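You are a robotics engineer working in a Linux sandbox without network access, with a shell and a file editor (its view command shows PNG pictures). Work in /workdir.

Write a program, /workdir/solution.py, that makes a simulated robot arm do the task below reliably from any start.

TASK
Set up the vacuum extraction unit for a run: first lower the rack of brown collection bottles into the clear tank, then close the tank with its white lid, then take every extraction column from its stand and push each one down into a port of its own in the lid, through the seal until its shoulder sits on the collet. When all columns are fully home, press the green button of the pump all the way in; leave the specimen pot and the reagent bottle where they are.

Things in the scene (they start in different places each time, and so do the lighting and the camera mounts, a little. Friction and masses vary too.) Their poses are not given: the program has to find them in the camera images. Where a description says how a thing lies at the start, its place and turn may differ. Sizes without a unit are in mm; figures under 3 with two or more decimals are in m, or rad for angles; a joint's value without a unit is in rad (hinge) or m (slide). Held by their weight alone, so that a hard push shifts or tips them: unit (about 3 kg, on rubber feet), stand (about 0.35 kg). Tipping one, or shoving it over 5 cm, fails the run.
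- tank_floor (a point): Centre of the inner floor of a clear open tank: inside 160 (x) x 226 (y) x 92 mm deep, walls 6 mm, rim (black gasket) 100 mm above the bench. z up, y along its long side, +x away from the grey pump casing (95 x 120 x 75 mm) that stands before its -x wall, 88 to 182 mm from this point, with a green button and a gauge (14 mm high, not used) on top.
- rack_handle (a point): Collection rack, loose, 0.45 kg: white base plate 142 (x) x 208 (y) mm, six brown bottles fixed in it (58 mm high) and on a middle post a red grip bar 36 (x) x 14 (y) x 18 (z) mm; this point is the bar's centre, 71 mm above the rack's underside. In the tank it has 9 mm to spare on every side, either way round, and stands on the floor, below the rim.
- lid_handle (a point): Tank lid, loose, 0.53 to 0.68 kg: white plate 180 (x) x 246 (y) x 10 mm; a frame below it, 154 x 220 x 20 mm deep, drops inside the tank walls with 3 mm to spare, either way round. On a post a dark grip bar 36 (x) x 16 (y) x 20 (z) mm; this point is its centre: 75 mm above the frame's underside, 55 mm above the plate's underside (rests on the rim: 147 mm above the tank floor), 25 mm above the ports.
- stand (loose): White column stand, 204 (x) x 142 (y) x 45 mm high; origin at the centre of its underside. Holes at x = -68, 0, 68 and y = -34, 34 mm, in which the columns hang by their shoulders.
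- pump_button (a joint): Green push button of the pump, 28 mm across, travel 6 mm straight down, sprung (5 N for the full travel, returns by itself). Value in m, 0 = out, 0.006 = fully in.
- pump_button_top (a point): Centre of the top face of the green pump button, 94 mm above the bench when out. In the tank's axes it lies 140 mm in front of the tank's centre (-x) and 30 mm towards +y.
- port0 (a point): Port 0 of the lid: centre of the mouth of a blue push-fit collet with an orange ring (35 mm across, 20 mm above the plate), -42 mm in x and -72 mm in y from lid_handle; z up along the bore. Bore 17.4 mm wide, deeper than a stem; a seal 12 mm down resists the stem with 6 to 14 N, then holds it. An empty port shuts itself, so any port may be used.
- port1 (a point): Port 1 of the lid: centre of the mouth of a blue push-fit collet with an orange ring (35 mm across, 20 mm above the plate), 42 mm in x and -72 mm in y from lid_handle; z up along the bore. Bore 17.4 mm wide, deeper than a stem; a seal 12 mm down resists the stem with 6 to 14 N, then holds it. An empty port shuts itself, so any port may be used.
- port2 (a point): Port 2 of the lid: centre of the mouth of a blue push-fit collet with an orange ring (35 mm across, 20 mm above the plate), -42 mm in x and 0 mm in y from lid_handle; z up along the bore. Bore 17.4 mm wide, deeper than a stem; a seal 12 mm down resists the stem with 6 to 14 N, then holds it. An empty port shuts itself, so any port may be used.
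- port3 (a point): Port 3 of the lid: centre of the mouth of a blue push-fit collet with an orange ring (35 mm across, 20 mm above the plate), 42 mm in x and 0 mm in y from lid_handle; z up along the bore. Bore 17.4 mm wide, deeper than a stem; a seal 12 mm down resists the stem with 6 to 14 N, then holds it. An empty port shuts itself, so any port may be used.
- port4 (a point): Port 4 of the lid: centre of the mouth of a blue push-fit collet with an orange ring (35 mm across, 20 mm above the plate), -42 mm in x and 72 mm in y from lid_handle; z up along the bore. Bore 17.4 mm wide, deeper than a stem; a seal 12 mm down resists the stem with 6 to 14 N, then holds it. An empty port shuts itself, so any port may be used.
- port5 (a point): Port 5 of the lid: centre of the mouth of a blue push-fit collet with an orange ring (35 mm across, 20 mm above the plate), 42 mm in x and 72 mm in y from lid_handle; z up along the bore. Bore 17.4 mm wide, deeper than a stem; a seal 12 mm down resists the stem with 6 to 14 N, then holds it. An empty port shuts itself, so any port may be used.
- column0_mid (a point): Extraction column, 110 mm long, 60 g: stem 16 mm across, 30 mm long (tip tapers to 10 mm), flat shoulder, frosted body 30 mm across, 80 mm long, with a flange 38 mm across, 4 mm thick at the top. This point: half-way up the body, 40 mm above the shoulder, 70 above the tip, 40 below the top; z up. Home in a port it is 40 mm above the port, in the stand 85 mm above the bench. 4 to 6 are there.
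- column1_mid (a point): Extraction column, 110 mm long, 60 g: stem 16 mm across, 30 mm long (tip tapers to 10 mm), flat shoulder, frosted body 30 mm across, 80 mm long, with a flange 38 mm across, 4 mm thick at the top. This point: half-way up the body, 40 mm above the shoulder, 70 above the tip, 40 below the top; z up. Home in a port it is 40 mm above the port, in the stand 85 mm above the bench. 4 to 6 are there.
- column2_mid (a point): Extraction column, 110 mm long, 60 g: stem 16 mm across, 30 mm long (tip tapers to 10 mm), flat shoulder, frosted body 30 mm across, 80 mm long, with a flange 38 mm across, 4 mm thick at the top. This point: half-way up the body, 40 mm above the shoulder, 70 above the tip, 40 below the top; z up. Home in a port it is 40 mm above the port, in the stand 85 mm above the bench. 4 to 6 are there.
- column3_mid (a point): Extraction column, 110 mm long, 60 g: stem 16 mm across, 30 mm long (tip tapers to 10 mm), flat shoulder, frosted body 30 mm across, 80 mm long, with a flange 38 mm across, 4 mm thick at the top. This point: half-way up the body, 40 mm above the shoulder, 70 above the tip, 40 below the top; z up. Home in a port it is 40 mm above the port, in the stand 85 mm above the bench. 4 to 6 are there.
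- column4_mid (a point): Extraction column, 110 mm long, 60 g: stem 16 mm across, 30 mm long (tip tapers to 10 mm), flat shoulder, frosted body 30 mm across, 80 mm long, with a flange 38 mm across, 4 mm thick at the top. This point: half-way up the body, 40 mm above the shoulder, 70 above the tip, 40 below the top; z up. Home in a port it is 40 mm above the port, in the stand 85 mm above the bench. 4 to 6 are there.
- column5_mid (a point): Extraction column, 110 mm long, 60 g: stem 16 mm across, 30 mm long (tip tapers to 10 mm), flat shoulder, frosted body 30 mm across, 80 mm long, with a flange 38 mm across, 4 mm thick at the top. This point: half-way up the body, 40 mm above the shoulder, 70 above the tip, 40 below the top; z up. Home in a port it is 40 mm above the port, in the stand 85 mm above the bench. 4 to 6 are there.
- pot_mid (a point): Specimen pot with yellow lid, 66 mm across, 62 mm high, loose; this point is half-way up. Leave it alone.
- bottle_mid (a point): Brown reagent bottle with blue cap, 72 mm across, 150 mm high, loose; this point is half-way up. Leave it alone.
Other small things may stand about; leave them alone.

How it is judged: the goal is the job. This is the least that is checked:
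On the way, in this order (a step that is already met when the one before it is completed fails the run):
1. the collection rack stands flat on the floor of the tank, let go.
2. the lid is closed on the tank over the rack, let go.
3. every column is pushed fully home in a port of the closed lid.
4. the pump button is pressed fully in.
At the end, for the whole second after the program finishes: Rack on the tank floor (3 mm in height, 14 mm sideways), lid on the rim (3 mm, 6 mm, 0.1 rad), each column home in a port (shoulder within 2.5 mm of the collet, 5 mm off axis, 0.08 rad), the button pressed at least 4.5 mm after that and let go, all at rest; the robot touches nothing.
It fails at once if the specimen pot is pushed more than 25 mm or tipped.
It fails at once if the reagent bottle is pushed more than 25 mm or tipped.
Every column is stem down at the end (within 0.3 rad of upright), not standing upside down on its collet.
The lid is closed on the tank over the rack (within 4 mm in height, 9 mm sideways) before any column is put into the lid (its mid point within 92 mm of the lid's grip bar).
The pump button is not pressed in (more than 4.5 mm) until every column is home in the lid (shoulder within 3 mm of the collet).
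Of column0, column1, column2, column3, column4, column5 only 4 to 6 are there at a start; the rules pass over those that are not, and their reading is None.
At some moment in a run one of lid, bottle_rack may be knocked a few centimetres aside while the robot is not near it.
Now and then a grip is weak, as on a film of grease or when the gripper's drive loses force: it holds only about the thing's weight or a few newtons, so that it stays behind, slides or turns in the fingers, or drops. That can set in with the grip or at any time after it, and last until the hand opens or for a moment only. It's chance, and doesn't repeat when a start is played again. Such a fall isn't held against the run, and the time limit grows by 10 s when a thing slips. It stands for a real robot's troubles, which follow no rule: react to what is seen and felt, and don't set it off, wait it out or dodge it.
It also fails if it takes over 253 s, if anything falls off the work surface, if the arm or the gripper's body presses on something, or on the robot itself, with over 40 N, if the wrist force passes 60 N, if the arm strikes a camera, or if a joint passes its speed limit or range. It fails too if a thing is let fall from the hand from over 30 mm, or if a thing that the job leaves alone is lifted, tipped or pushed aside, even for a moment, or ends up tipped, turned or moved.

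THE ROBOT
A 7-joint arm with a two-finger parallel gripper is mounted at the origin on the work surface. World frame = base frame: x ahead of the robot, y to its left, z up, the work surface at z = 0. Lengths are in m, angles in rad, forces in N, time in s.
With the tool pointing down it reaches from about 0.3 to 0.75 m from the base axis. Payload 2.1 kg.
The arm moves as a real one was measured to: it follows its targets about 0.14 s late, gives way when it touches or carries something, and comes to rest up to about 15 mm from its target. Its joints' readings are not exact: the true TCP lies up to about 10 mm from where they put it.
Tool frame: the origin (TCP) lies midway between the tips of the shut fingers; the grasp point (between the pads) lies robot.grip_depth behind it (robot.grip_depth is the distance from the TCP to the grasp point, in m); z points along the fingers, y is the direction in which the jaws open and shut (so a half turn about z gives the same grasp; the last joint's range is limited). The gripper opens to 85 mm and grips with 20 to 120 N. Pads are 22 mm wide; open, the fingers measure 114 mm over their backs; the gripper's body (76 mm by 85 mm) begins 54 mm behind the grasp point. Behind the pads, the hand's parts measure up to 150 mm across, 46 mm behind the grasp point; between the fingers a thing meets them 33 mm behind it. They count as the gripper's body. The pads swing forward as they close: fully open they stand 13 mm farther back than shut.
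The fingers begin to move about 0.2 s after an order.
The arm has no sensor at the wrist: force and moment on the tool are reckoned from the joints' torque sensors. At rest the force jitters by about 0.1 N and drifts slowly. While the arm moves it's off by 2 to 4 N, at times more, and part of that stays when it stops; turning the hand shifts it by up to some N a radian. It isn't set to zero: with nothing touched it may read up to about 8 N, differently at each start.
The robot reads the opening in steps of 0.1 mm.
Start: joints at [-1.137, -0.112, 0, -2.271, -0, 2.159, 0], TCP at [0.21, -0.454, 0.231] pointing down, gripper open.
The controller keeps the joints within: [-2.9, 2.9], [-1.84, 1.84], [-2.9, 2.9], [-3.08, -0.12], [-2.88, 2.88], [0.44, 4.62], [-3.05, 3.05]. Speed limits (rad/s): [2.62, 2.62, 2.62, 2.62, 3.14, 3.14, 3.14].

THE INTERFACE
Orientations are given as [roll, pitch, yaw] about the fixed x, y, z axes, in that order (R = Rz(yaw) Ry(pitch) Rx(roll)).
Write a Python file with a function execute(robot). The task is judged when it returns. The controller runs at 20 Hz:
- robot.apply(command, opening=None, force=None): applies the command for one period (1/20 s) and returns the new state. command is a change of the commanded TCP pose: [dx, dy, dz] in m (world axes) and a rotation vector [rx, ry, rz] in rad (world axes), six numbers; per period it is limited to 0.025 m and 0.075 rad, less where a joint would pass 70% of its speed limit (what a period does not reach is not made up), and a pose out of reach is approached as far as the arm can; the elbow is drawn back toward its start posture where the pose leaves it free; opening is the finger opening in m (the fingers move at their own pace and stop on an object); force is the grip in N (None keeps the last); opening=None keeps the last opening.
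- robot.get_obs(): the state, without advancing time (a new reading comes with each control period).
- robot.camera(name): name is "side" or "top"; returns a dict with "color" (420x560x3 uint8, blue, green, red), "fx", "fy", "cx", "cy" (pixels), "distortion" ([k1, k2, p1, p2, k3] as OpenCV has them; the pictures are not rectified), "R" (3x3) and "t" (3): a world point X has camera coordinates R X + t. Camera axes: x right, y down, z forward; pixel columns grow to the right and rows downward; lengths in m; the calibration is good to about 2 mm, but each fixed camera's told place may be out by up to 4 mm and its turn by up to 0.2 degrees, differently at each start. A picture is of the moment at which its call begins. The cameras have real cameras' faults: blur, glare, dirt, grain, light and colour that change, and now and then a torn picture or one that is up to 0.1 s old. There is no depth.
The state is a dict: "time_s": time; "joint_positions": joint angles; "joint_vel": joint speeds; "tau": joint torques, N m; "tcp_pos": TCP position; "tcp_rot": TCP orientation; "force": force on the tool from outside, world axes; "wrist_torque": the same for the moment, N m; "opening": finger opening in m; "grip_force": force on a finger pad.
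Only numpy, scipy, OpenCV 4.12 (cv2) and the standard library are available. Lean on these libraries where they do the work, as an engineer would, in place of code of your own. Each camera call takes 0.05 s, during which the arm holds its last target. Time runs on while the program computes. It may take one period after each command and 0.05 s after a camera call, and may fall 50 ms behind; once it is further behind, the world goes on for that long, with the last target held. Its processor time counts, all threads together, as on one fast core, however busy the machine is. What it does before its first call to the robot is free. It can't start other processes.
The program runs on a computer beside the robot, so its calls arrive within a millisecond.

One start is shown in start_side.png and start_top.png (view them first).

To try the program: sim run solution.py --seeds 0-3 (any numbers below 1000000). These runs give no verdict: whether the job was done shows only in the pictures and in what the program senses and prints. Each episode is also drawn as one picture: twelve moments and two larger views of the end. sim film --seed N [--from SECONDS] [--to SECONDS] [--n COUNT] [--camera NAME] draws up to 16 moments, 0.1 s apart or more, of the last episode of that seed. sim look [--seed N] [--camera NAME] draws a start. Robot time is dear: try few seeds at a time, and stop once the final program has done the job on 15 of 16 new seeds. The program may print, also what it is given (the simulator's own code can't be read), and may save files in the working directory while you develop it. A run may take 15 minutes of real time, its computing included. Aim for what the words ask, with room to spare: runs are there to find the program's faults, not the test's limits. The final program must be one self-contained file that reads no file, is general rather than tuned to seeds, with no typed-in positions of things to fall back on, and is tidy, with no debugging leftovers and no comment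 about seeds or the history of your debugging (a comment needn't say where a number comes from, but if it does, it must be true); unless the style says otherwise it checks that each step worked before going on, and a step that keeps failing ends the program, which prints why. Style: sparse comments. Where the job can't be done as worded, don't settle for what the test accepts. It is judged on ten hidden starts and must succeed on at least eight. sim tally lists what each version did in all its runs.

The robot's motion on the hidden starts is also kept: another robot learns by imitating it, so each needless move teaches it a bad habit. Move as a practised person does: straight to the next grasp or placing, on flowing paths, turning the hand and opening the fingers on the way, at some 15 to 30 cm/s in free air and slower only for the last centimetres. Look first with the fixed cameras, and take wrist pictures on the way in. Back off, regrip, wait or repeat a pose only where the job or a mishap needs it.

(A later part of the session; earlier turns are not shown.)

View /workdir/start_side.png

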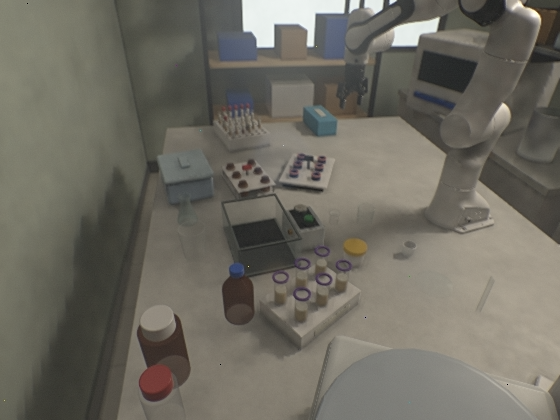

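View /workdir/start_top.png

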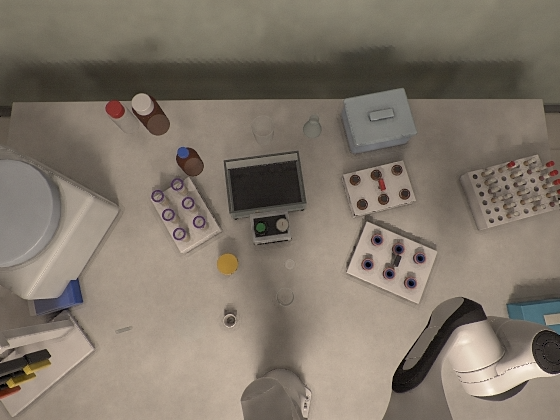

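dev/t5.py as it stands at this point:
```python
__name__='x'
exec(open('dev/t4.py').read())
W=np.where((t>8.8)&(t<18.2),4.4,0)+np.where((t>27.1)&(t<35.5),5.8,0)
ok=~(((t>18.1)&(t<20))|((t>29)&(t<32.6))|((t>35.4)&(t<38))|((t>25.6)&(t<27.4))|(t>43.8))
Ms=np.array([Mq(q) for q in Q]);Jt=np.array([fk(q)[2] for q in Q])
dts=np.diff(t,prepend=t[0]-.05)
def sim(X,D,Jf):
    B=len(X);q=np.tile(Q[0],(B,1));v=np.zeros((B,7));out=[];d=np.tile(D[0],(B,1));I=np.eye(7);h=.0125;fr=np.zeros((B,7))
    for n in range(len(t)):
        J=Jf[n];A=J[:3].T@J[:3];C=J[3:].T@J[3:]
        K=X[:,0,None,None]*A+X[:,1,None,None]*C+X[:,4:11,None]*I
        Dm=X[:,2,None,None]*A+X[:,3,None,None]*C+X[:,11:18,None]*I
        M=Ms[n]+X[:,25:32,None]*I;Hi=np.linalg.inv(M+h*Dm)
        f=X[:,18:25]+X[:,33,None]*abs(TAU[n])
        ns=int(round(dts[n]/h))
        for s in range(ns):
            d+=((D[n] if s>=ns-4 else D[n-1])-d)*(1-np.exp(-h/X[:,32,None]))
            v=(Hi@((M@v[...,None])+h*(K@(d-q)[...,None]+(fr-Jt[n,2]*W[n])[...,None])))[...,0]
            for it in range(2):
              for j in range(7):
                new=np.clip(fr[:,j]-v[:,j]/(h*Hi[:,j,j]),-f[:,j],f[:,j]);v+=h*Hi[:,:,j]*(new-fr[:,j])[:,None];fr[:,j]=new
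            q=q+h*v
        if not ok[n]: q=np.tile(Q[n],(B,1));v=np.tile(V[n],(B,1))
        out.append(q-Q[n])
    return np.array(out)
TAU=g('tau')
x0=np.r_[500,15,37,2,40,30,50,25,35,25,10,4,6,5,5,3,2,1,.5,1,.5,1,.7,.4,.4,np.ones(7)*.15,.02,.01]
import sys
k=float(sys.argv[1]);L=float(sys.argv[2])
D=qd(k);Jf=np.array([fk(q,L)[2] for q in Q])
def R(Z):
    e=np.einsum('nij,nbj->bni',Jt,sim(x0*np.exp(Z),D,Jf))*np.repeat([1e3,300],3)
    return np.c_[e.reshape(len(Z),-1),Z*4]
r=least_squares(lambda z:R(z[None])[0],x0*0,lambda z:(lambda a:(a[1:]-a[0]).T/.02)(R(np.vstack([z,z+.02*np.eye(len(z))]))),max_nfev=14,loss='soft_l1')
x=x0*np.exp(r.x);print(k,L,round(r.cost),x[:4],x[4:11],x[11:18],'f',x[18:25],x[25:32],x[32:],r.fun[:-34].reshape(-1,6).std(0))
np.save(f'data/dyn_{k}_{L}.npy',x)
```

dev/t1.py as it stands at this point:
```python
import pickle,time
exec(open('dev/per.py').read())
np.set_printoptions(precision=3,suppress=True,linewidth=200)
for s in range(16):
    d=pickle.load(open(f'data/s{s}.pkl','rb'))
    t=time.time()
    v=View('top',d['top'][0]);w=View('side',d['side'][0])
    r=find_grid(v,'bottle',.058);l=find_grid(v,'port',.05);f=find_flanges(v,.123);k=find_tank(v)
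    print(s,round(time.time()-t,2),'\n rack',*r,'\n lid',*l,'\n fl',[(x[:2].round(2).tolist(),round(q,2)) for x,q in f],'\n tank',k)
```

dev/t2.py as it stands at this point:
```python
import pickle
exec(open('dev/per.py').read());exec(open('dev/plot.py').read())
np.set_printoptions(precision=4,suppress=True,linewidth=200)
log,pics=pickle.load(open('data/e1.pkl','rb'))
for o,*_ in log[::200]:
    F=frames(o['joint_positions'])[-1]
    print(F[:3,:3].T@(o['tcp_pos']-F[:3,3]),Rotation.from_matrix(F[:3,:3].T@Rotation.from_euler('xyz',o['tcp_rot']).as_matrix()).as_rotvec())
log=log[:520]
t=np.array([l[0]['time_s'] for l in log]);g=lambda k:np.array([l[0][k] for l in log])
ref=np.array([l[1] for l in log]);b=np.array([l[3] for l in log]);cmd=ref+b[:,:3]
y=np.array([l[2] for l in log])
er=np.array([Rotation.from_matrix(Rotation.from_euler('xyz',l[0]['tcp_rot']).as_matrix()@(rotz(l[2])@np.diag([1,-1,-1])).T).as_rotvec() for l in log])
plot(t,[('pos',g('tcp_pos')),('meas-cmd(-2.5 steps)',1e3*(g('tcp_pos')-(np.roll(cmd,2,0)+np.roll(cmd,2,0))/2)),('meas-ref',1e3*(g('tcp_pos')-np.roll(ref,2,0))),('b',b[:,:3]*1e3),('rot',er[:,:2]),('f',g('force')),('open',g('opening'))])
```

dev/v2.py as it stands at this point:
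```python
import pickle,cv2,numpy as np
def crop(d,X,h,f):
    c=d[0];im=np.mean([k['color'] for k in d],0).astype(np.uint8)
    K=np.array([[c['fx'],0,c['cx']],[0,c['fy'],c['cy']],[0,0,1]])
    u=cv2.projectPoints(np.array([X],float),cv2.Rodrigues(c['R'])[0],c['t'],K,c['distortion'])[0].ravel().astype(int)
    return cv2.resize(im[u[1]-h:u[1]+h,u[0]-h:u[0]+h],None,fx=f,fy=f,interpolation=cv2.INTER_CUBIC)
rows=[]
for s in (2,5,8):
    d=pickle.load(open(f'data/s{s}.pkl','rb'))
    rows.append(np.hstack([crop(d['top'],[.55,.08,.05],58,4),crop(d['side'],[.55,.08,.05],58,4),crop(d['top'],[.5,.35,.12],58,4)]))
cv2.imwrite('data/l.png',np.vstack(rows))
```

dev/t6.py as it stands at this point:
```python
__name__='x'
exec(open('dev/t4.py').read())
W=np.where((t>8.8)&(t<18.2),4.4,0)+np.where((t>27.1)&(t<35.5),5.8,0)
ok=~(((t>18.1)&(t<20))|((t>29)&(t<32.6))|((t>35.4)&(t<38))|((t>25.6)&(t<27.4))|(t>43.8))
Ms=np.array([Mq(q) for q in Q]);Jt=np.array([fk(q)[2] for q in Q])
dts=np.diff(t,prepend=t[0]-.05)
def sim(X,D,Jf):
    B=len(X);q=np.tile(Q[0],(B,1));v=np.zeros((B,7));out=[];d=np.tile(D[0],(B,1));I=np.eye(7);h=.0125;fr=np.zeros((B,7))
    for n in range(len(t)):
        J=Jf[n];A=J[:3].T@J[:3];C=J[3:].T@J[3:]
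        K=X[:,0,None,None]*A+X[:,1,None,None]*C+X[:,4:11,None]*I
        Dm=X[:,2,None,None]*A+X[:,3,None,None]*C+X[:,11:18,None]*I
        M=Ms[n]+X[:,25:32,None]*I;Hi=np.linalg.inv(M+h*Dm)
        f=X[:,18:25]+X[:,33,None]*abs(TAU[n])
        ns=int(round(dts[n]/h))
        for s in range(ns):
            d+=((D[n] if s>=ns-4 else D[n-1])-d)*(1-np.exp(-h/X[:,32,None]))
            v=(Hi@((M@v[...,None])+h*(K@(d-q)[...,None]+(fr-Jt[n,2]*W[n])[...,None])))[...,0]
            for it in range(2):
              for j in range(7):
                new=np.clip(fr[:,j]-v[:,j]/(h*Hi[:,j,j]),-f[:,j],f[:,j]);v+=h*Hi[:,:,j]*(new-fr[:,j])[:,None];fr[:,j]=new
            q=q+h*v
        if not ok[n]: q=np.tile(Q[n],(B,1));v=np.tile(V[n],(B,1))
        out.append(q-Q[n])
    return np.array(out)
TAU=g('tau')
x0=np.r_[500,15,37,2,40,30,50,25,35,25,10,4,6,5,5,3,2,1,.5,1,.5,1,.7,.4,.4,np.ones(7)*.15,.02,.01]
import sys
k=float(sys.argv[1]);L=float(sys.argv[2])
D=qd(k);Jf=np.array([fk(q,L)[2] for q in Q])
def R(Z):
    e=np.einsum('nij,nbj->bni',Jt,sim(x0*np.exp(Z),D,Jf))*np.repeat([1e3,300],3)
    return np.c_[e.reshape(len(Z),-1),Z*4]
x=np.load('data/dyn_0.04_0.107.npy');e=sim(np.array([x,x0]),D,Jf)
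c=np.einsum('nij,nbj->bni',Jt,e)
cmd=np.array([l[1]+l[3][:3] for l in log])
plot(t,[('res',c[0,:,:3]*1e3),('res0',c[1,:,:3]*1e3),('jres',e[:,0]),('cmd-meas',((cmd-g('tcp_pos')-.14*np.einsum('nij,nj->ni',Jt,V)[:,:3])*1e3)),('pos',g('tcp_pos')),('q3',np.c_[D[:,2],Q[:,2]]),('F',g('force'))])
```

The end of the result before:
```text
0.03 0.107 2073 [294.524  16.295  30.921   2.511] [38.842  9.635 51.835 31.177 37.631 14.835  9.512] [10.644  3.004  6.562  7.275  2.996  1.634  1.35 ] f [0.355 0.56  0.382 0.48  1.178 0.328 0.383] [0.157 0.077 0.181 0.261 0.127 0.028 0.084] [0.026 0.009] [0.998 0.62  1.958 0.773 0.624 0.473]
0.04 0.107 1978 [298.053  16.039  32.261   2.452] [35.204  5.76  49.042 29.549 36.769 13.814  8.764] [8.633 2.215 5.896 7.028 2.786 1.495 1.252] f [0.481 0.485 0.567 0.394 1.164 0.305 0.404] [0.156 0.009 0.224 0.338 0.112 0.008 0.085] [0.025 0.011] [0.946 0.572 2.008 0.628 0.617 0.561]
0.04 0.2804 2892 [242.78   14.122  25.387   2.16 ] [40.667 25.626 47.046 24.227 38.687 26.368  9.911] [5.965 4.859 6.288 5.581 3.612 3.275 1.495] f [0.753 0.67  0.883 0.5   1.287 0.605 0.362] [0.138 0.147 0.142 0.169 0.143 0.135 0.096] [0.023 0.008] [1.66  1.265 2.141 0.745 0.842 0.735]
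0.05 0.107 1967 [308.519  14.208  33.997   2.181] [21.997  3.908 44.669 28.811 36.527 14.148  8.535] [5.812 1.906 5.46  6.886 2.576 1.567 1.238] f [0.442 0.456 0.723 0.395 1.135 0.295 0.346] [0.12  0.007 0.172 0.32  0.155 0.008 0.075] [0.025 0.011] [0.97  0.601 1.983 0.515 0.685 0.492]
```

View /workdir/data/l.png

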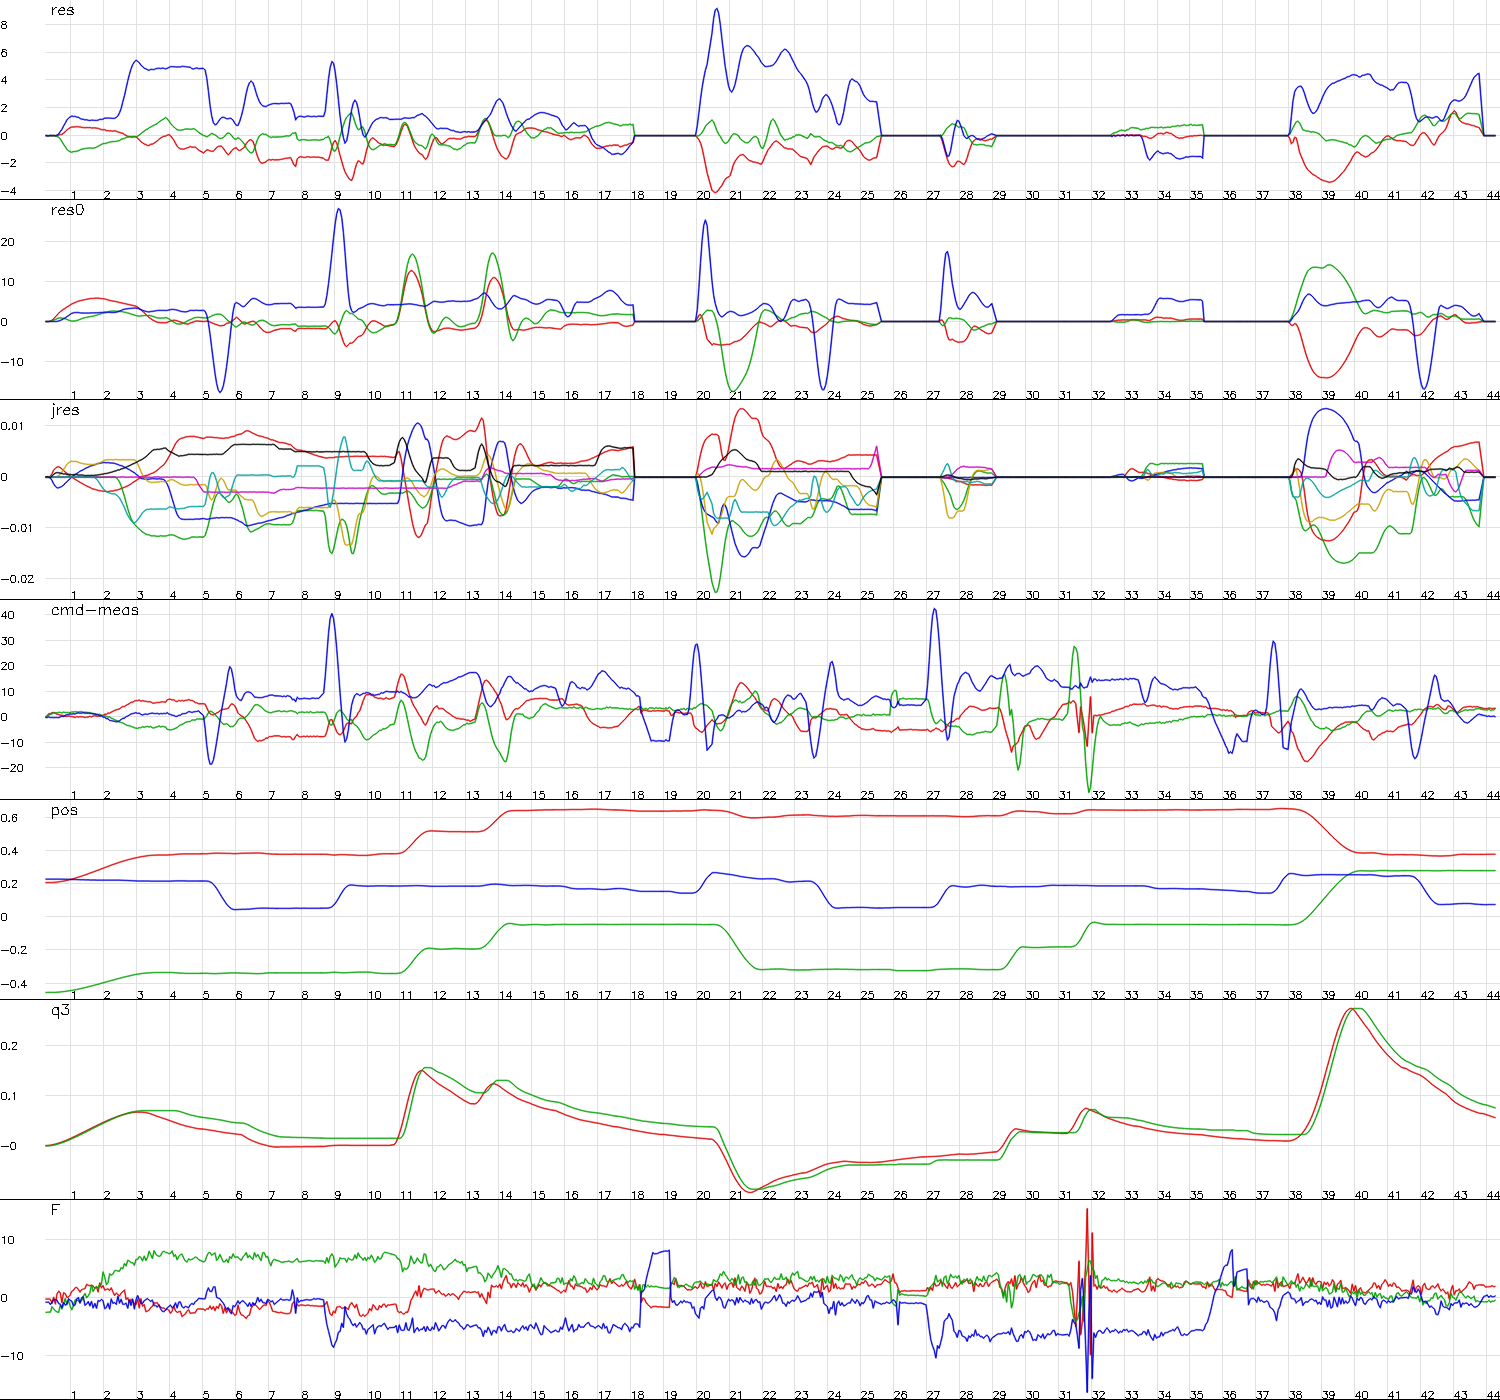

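```bash
cd /workdir; sed -i 's/fr-Jt\[n,2\]\*W\[n\]/fr-Jt[n,2]*(W[n]+X[:,34,None])/; s/,.02,.01\]/,.02,.01,1.5]/; s/\[:-34\]/[:-35]/; s/x0=np.r_\[500/x0=np.r_[400/; s/Z\*4\]/Z*np.r_[np.ones(18)*12,np.ones(17)*3]]/' dev/t5.py;  export OMP_NUM_THREADS=1 OPENBLAS_NUM_THREADS=1; for a in "0.035 0.107" "0.05 0.107" "0.04 0.107" "0.04 0.16"; do python3 dev/t5.py $a & done; wait
```

```text
0.04 0.107 1055 [403.196  21.015  35.716   2.528] [25.686 13.381 49.643 35.28  43.096 16.638 11.811] [4.42  3.894 4.637 7.135 2.948 1.205 1.274] f [0.51  0.859 0.541 0.802 1.387 0.385 0.486] [0.18  0.156 0.17  0.286 0.134 0.019 0.061] [0.06  0.006 1.722] [1.031 0.54  0.587 0.409 0.472 0.462]
0.04 0.16 1160 [385.075  21.408  35.196   2.652] [38.16  18.843 62.834 32.684 64.148 22.223 12.088] [4.716 4.26  4.844 6.973 3.217 1.894 1.365] f [0.667 0.842 0.792 0.755 2.058 0.492 0.487] [0.451 0.22  0.166 0.348 0.138 0.021 0.067] [0.057 0.007 1.742] [1.166 0.58  0.628 0.385 0.6   0.533]
0.05 0.107 1061 [403.398  20.657  35.851   2.491] [22.192 13.378 46.929 35.747 40.621 16.481 10.712] [3.83  3.981 4.379 7.351 2.882 1.196 1.187] f [0.55  0.846 0.714 0.807 1.32  0.378 0.462] [0.18  0.168 0.167 0.304 0.145 0.018 0.055] [0.059 0.007 1.704] [1.022 0.532 0.591 0.378 0.497 0.486]
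0.035 0.107 1073 [402.977  21.756  35.591   2.611] [30.515 13.515 53.064 35.022 43.675 16.754 11.576] [5.133 3.848 4.769 7.003 2.94  1.206 1.221] f [0.488 0.867 0.439 0.796 1.427 0.393 0.488] [0.188 0.148 0.177 0.282 0.128 0.02  0.062] [0.061 0.006 1.745] [1.037 0.56  0.585 0.465 0.479 0.464]
```

```bash
cd /workdir; cat > dev/t7.py <<'E'
import pickle
exec(open('dev/per.py').read())
log,pics=pickle.load(open('data/e1.pkl','rb'))
T=[];U=[]
for tag,o,t,s in pics:
    if tag not in 'start rack_above rack_at rack_mid lid_above lid_low c_above c_at'.split(): continue
    F=frames(o['joint_positions'])[-1];ax=lambda d:F[:3,3]+F[:3,2]*d
    v=View('s',s);u=v.project(ax(.18))[0];f=4
    im=cv2.warpAffine(s['color'],np.array([[1/f,0,u[0]-45],[0,1/f,u[1]-60]]),(360,480),flags=cv2.INTER_CUBIC|cv2.WARP_INVERSE_MAP)
    for d in (.107,.2,.2804):
        p=(v.project(ax(d))[0]-u+[45,60])*f;cv2.circle(im,tuple(p.astype(int)),2,(0,255,0),-1)
    v=View('t',t);u=v.project(ax(-.08))[0]
    i2=cv2.warpAffine(t['color'],np.array([[1/f,0,u[0]-45],[0,1/f,u[1]-28]]),(360,224),flags=cv2.INTER_CUBIC|cv2.WARP_INVERSE_MAP);cv2.circle(i2,(180,112),2,(0,255,0),-1)
    T.append(np.vstack([im,i2]))
cv2.imwrite('data/l.png',np.vstack([np.hstack(T[:4]),np.hstack(T[4:])]))
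E
python3 dev/t7.py
```

View /workdir/data/l.png

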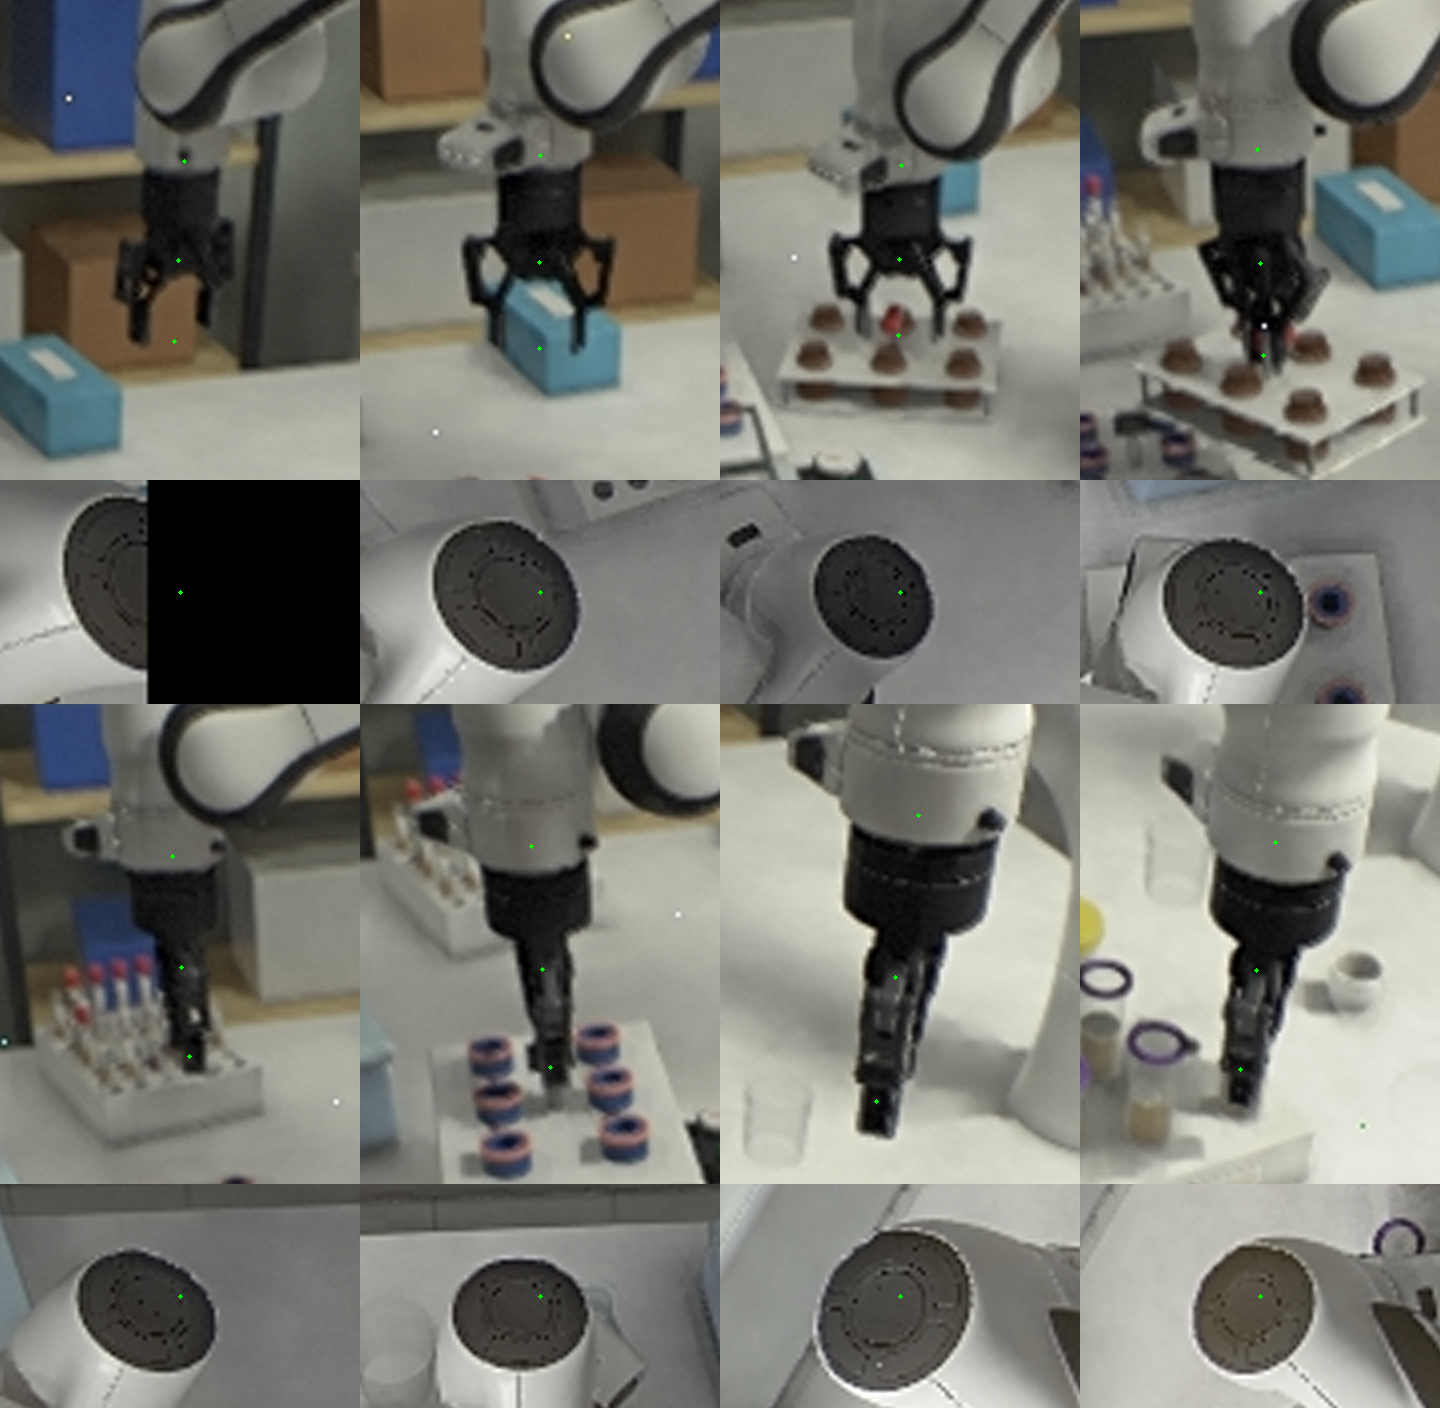

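```bash
cd /workdir; cat > dev/t8.py <<'E'
import pickle
from scipy.optimize import least_squares
exec(open('dev/per.py').read())
np.set_printoptions(precision=4,suppress=True,linewidth=200)
log,pics=pickle.load(open('data/e1.pkl','rb'))
for l in log[-10:]: print(l[0]['opening'],l[0]['grip_force'],l[0]['force'],l[0]['tcp_pos'])
def edges(v,uv,n,reach):
    s=np.arange(-reach-1,reach+1.01,.5);P=uv[:,None]+n[:,None]*s[:,None]
    p=cv2.remap(v.image,P.astype(np.float32),None,cv2.INTER_LINEAR).mean(2)
    g=p[:,2:]-p[:,:-2];w=g/(p[:,2:]+p[:,:-2]+.3);i=w[:,1:-1].argmax(1)+1
    out=[]
    for gg,k in zip(g,i):
        a=max(k-2,1);k=a+gg[a:min(k+3,len(gg)-1)].argmax();out.append(s[k+1]+.5*np.clip(vertex(gg,k)-k,-1,1))
    return np.array(out),w.max(1)
D=[]
ang=np.linspace(0,2*np.pi,40,endpoint=False);n=np.c_[np.cos(ang),np.sin(ang)]
for tag,o,t,s in pics[1:]:
    F=frames(o['joint_positions']);v=View('t',t);X=F[-1,:3,3]-.08*F[-1,:3,2];u=v.project(X)[0]+[-5,0]
    r=.028*378/(v.R@X+v.t)[2];d,w=edges(v,u+n*r,n,7);P=u+n*(r+d)[:,None]
    D.append((v,F,P,o))
def res(x):
    out=[]
    for v,F,P,o in D:
        R6=F[5,:3,:3];A=np.c_[R6[:,0],-R6[:,2],R6[:,1]]@rot([0,x[0],0]);c=F[-1,:3,3]+R6[:,1]*x[1]
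        C=v.project(c+CIRCLE*x[2]@A.T);cc=v.project(c)[0]
        Mx=np.linalg.lstsq(CIRCLE[:,:2],C-cc,rcond=None)[0]
        L=(P-cc)@np.linalg.inv(Mx);sh=L.mean(0)
        for i in range(4):
            e=np.linalg.norm(L-sh,axis=1)-1;N=(L-sh)/(e+1)[:,None];w=1/(1+(e/.04)**2);sh=sh+np.linalg.lstsq(N*w[:,None],e*w,rcond=None)[0]
        out.append(e*17)
    return np.r_[np.concatenate(out),(x[1]-.08)*100]
r=least_squares(res,[.2,.08,.028],loss='soft_l1',f_scale=.3);print(r.x,np.median(abs(r.fun)))
# collar profile
for tag,o,t,s in pics:
    if tag not in('lid_low','c_above','c_at','rack_low','rack_at'):continue
    v=View('s',s);F=frames(o['joint_positions'])[-1];z=F[:3,2];eye=-v.R.T@v.t;side=np.cross(z,F[:3,3]-eye);side/=np.linalg.norm(side)
    ds=np.arange(.09,.181,.005);C=F[:3,3]+ds[:,None]*z;W=[]
    for sg in(1,-1):
        u=v.project(C+sg*side*.038);m=(v.project(C+sg*side*.039)-u);k=np.linalg.norm(m,axis=1);d,w=edges(v,u,m/k[:,None],6);W.append(38+d/k)
    print(tag,((W[0]+W[1])/2).round(1),'\n    ',((W[0]-W[1])/2).round(1))
    fr=np.cross(side,z);fr*=np.sign(fr@(eye-F[:3,3]));a=np.linspace(-.8,.8,7)
    X=F[:3,3]+.107*z+.044*(np.cos(a)[:,None]*fr+np.sin(a)[:,None]*side);u=v.project(X);m=v.project(X-z*.001)-u;k=np.linalg.norm(m,axis=1);d,w=edges(v,u,m/k[:,None],7);print('   arc',(d/k).round(1),w.round(2))
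E
python3 dev/t8.py
```

```text
0.059972 0.0 [ 2.1859 -0.4558 -1.401 ] [0.3803 0.2817 0.0789]
0.059972 0.0 [ 2.2511 -0.6041 -1.1629] [0.3803 0.2818 0.0781]
0.059972 0.0 [ 2.217  -0.6371  0.2939] [0.3805 0.2819 0.0771]
0.059972 0.0 [ 1.8974 -0.6303  0.376 ] [0.3806 0.282  0.077 ]
0.059972 0.0 [ 1.9363 -0.6458  0.4955] [0.3807 0.282  0.077 ]
0.059972 0.0 [ 1.9407 -0.371   0.1093] [0.3808 0.2821 0.0771]
0.054172 0.0 [ 1.9874 -0.6979  0.3907] [0.3808 0.2821 0.0772]
0.046864 0.0 [ 2.1088 -0.5152  0.2353] [0.3809 0.2821 0.0772]
0.039324 0.0 [ 1.9526 -0.5456  0.2271] [0.3809 0.2821 0.0772]
0.032364 4.257807745307218 [ 2.0101 -0.3448  0.3695] [0.381  0.2821 0.0772]
[0.1857 0.0782 0.0336] 0.15724908487505518
rack_at [41.4 40.5 40.7 22.7 25.9 38.1 37.4 37.  26.6 36.6 36.7 36.7 36.6 36.5 36.7 36.9 37.7 39.5 42.6] 
     [-11.4  18.9  17.9  -8.3 -11.6   0.2  -0.6  -0.9   9.5  -0.5  -0.7  -0.6  -0.7  -0.7  -0.5  -0.4   0.2   1.3  -1.1]
   arc [-13.1  -9.2  -3.2   0.4   0.2  -1.    1.5] [0.25 0.32 0.34 0.25 0.26 0.28 0.22]
rack_low [43.4 43.1 42.5 44.5 42.  37.8 37.1 36.8 36.3 36.8 37.  36.9 37.  36.9 36.1 34.3 30.  21.2 21.1] 
     [-1.4  1.1 -0.7  0.6  1.7  0.4  0.6  0.8  1.4  1.9  1.7  1.3  0.9  0.9  1.6  1.8  2.7 -1.5 -1.5]
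   arc [ 1.5  0.6 -0.8 -0.2  0.1 -0.5 -0.3] [0.23 0.27 0.28 0.3  0.36 0.24 0.33]
lid_low [45.5 44.1 43.3 44.7 43.2 38.  36.9 36.6 36.2 36.3 36.8 37.  37.1 36.9 36.3 35.1 28.7 22.6 21.1] 
     [-3.8 -1.  -0.  -1.   0.8 -0.2  0.3  0.3  0.8  1.1  1.2  0.9  0.7  0.8  1.2  1.9 -0.5 -0.1  1.3]
   arc [ 0.8 -0.9 -0.6 -2.6 -1.1 -1.1 -0.4] [0.29 0.33 0.21 0.24 0.24 0.31 0.27]
c_above [33.9 35.4 41.8 41.5 39.9 37.1 36.7 37.1 37.1 36.6 37.1 37.  36.8 36.9 36.1 32.2 27.2 37.2 30.8] 
     [ -8.4  -7.7  -5.2   1.2   2.1   3.7   3.4   3.2   3.6   3.6   3.6   3.2   3.3   4.    3.8   4.3   3.  -10.7  -4. ]
   arc [4.4 3.7 2.9 3.1 3.  2.4 1.5] [0.11 0.38 0.36 0.23 0.33 0.38 0.27]
c_at [44.3 43.7 35.3 38.1 38.5 39.8 35.9 36.7 37.1 35.6 36.6 36.6 36.6 36.8 36.4 34.3 31.1 26.6 31.9] 
     [-6.1 -4.5 -8.  -2.   0.5  3.2  3.2  4.2  4.   3.1  4.3  4.5  3.8  3.8  4.1  4.5  4.   4.  -8.3]
   arc [ 2.4  5.6  4.7  2.9  1.6  1.8 18.2] [0.03 0.3  0.33 0.32 0.33 0.38 0.28]
```

```bash
cd /workdir; cat > dev/ctl.py <<'E'


TOOL = .2804
TICK = .05
UP = np.array([0, 0, 1.])
JOINT_SPRING = np.array([28., 14, 50, 35, 42, 17, 12])
FLANGE_SPRING = np.repeat([400., 21], 3)
FRICTION = np.array([.5, .86, .55, .8, 1.35, .39, .48])
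SMOOTH = np.hanning(12)[1:-1] / np.hanning(12).sum()
G = dict(kp=.8, ki=3., kd=0., eps=.02, ke=3., frac=.85, lag=.45, ff=0., leak=0.)


def jacobian(F, length):
    p = F[-1, :3, 3] + length * F[-1, :3, 2]
    return np.vstack([np.cross(F[:, :3, 2], p - F[:, :3, 3]).T, F[:, :3, 2].T])


def pose(p, R):
    T = np.eye(4)
    T[:3, :3], T[:3, 3] = R, p
    return T


def gap(A, B):
    return np.r_[A[:3, 3] - B[:3, 3], Rotation.from_matrix(A[:3, :3] @ B[:3, :3].T).as_rotvec()]


def moved(T, d):
    return pose(T[:3, 3] + d[:3], rot(d[3:]) @ T[:3, :3])


def down(yaw):
    return rotz(yaw) @ np.diag([1., -1, -1])


class Arm:
    def __init__(self, robot, locate):
        self.robot, self.locate = robot, locate
        self.obs = robot.get_obs()
        self.command = self.read()
        self.opening, self.force = None, None
        self.load = 1.7
        self.trim = np.zeros(6)
        self.halt()

    def read(self):
        return pose(self.obs['tcp_pos'], Rotation.from_euler('xyz', self.obs['tcp_rot']).as_matrix())

    def halt(self):
        self.lead = self.aim = self.half = self.due = self.locate(self.obs)
        self.trail = [self.lead] * len(SMOOTH)
        self.error = np.zeros(6)

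    def plan(self):
        self.trail = self.trail[1:] + [self.lead]
        mean = np.tensordot(SMOOTH, self.trail, 1)
        U, _, Vt = np.linalg.svd(mean[:3, :3])
        self.aim = pose(mean[:3, 3], U @ Vt)
        self.half = moved(self.half, G['lag'] * gap(self.aim, self.half))
        self.due = moved(self.due, G['lag'] * gap(self.half, self.due))

    def tick(self):
        q = self.obs['joint_positions']
        here = self.locate(self.obs)
        error, before = gap(self.due, here), self.aim
        self.plan()
        F = frames(q)
        J, Jf = jacobian(F, TOOL), jacobian(F, .107)
        inverse = np.linalg.pinv(J)
        pace = gap(self.aim, self.half) * G['lag'] / (1 - G['lag']) / TICK
        rate = inverse @ (pace + G['ke'] * error) - .8 * q[2] * (np.eye(7) - inverse @ J)[2]
        torque = G['frac'] * FRICTION * np.tanh(rate / G['eps']) + J[2] * self.load
        spring = Jf.T * FLANGE_SPRING @ Jf + np.diag(JOINT_SPRING)
        speed = np.linalg.norm(pace[:3])
        self.trim += G['ki'] * TICK * error / (1 + (speed / .08) ** 2) - G['leak'] * speed * self.trim
        offset = J @ np.linalg.solve(spring, torque) + G['kp'] * error + G['kd'] * (error - self.error) / TICK + self.trim
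        self.error = error
        wanted = moved(self.read(), gap(self.aim, here) + offset)
        step = gap(wanted, self.command)
        step /= max(1, np.linalg.norm(step[:3]) / .024, np.linalg.norm(step[3:]) / .072, abs(inverse @ step).max() / .08)
        self.command = moved(self.command, step)
        self.obs = self.robot.apply(step, self.opening, self.force)

    def toward(self, goal, speed):
        d = gap(goal, self.lead)
        n = max(np.linalg.norm(d[:3]) / speed, np.linalg.norm(d[3:]) / 1.) / TICK
        self.lead = moved(self.lead, d / max(n, 1))
        return n <= 1
E
cat > dev/fake.py <<'E'
exec(open('dev/per.py').read());exec(open('dev/ctl.py').read());exec(open('dev/plot.py').read())
np.set_printoptions(precision=3,suppress=True,linewidth=200)
mass=[4.97,.65,3.23,3.59,1.23,1.67,.74+1.1];com=[[0,0,-.05],[0,-.03,0],[.03,.04,-.07],[-.05,.1,.03],[-.01,.04,-.04],[.06,-.01,-.01],[0,0,.13]]
def Mq(F):
    M=np.zeros((7,7))
    for i in range(7):
        c=F[i,:3,3]+F[i,:3,:3]@com[i];Jv=np.cross(F[:,:3,2],c-F[:,:3,3]).T;Jv[:,i+1:]=0;Jw=F[:,:3,2].T.copy();Jw[:,i+1:]=0
        M+=mass[i]*Jv.T@Jv+.004*mass[i]*Jw.T@Jw
    return M
def tcp(F): return pose(F[-1,:3,3]+TOOL*F[-1,:3,2],F[-1,:3,:3])
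class Fake:
    def __init__(s,seed):
        r=np.random.default_rng(seed);s.x=np.load('data/dyn_0.04_0.107.npy');s.x[18:25]*=np.exp(r.normal(0,.22,7));s.x[34]=r.uniform(0,3.5);s.x[:18]*=np.exp(r.normal(0,.08,18))
        s.q=np.array([-1.137,-.112,0,-2.271,0,2.159,0]);s.v=np.zeros(7);s.d=s.q.copy();s.D=s.q.copy();s.fr=np.zeros(7);s.t=0;s.c=tcp(frames(s.q))
    def get_obs(s):
        T=tcp(frames(s.q));return dict(time_s=s.t,joint_positions=s.q.copy(),joint_vel=s.v,tcp_pos=T[:3,3],tcp_rot=Rotation.from_matrix(T[:3,:3]).as_euler('xyz'))
    def apply(s,c,*a):
        s.c=moved(s.c,c);F=frames(s.D);J=jacobian(F,TOOL);P=np.linalg.pinv(J);s.D=s.D+P@gap(s.c,tcp(F))-.04*s.D[2]*(np.eye(7)-P@J)[2];s.D=s.D+P@gap(s.c,tcp(frames(s.D)))
        x=s.x;F=frames(s.q);J=jacobian(F,.107);K=J.T*np.repeat(x[:2],3)@J+np.diag(x[4:11]);Dm=J.T*np.repeat(x[2:4],3)@J+np.diag(x[11:18]);M=Mq(F)+np.diag(x[25:32]);h=.0125;Hi=np.linalg.inv(M+h*Dm);f=x[18:25]+.08
        for k in range(4):
            s.d+=(s.D-s.d)*(1-np.exp(-h/x[32]));v=Hi@(M@s.v+h*(K@(s.d-s.q)+s.fr-J[2]*x[34]))
            for it in range(2):
                for j in range(7):
                    n=min(max(s.fr[j]-v[j]/(h*Hi[j,j]),-f[j]),f[j]);v+=h*Hi[:,j]*(n-s.fr[j]);s.fr[j]=n
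            s.v=v;s.q=s.q+h*v
        s.t+=.05;return s.get_obs()
def run(seed,show=False):
    r=Fake(seed);a=Arm(r,lambda o:tcp(frames(o['joint_positions'])));L=[];g=np.random.default_rng(seed)
    def rec(w): L.append((r.t,gap(a.locate(a.obs),a.due),w,a.obs['tcp_pos'],a.command[:3,3].copy()))
    def go(p,v,w=0):
        while True:
            done=a.toward(pose(p,down(0)),v);a.tick();rec(w)
            if done:break
    def hold(n,w):
        for i in range(n): a.tick();rec(w)
    go([.45,-.1,.25],.28)
    for k in range(2):
        s=[.45+g.uniform(-.1,.1),.33];p=[.62+g.uniform(-.05,.05),g.uniform(-.1,.1)]
        go([*s,.19],.28);go([*s,.135],.12);go([*s,.105],.05,.3);hold(16,1);go([*s,.27],.2);go([*p,.26],.28);go([*p,.24],.06);go([*p,.225],.03,.3);go([*p,.19],.03,1);hold(10,1);go([*p,.24],.2)
    t,e,w,P,C=map(np.array,zip(*L))
    if show: plot(t,[('pos',P),('e',e[:,:3]*1e3),('er',e[:,3:]),('w',w),('v',np.gradient(P,axis=0)*20),('dcmd',np.diff(C,axis=0,prepend=C[:1])*1e3)])
    E=e*[1e3,1e3,1e3,200,200,200]
    return np.sqrt((w*(E**2).sum(1)).sum()/w.sum()),np.sqrt((E**2).sum(1).mean()),np.sqrt((np.diff(C,2,axis=0)**2).sum(1).mean())*1e3
if __name__=='__main__':
    from scipy.optimize import minimize
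    from multiprocessing import Pool
    keys='kp ki kd eps ke frac lag leak'.split();x0=np.array([.8,3,.05,.02,3,.85,.45,.3])
    def one(a):
        G.update(zip(keys,a[0]));return run(a[1])
    pool=Pool(4)
    def cost(z):
        x=x0*np.exp(z);x[6]=min(x[6],.9);m=np.mean(pool.map(one,[(x,s) for s in range(4)]),0);cost.last=(x,m);return m[0]+.15*m[1]+.4*m[2]
    cost(x0*0);print(cost.last)
    r=minimize(cost,x0*0,method='Nelder-Mead',options=dict(maxfev=160,initial_simplex=np.vstack([x0*0,np.eye(8)*.35])));cost(r.x);print(cost.last);G.update(zip(keys,cost.last[0]));print(run(7,True))
E
export OMP_NUM_THREADS=1 OPENBLAS_NUM_THREADS=1; time python3 dev/fake.py
```

View /workdir/data/l.png

```text
(array([0.8 , 3.  , 0.05, 0.02, 3.  , 0.85, 0.45, 0.3 ]), array([1.387, 3.761, 1.611]))
(array([1.819, 6.076, 0.118, 0.016, 5.434, 0.88 , 0.43 , 0.045]), array([0.797, 2.214, 2.213]))
(np.float64(0.7824967958347635), np.float64(2.1560042772767876), np.float64(2.1129714141931895))

real	3m30.450s
user	12m50.988s
sys	0m0.611s
```

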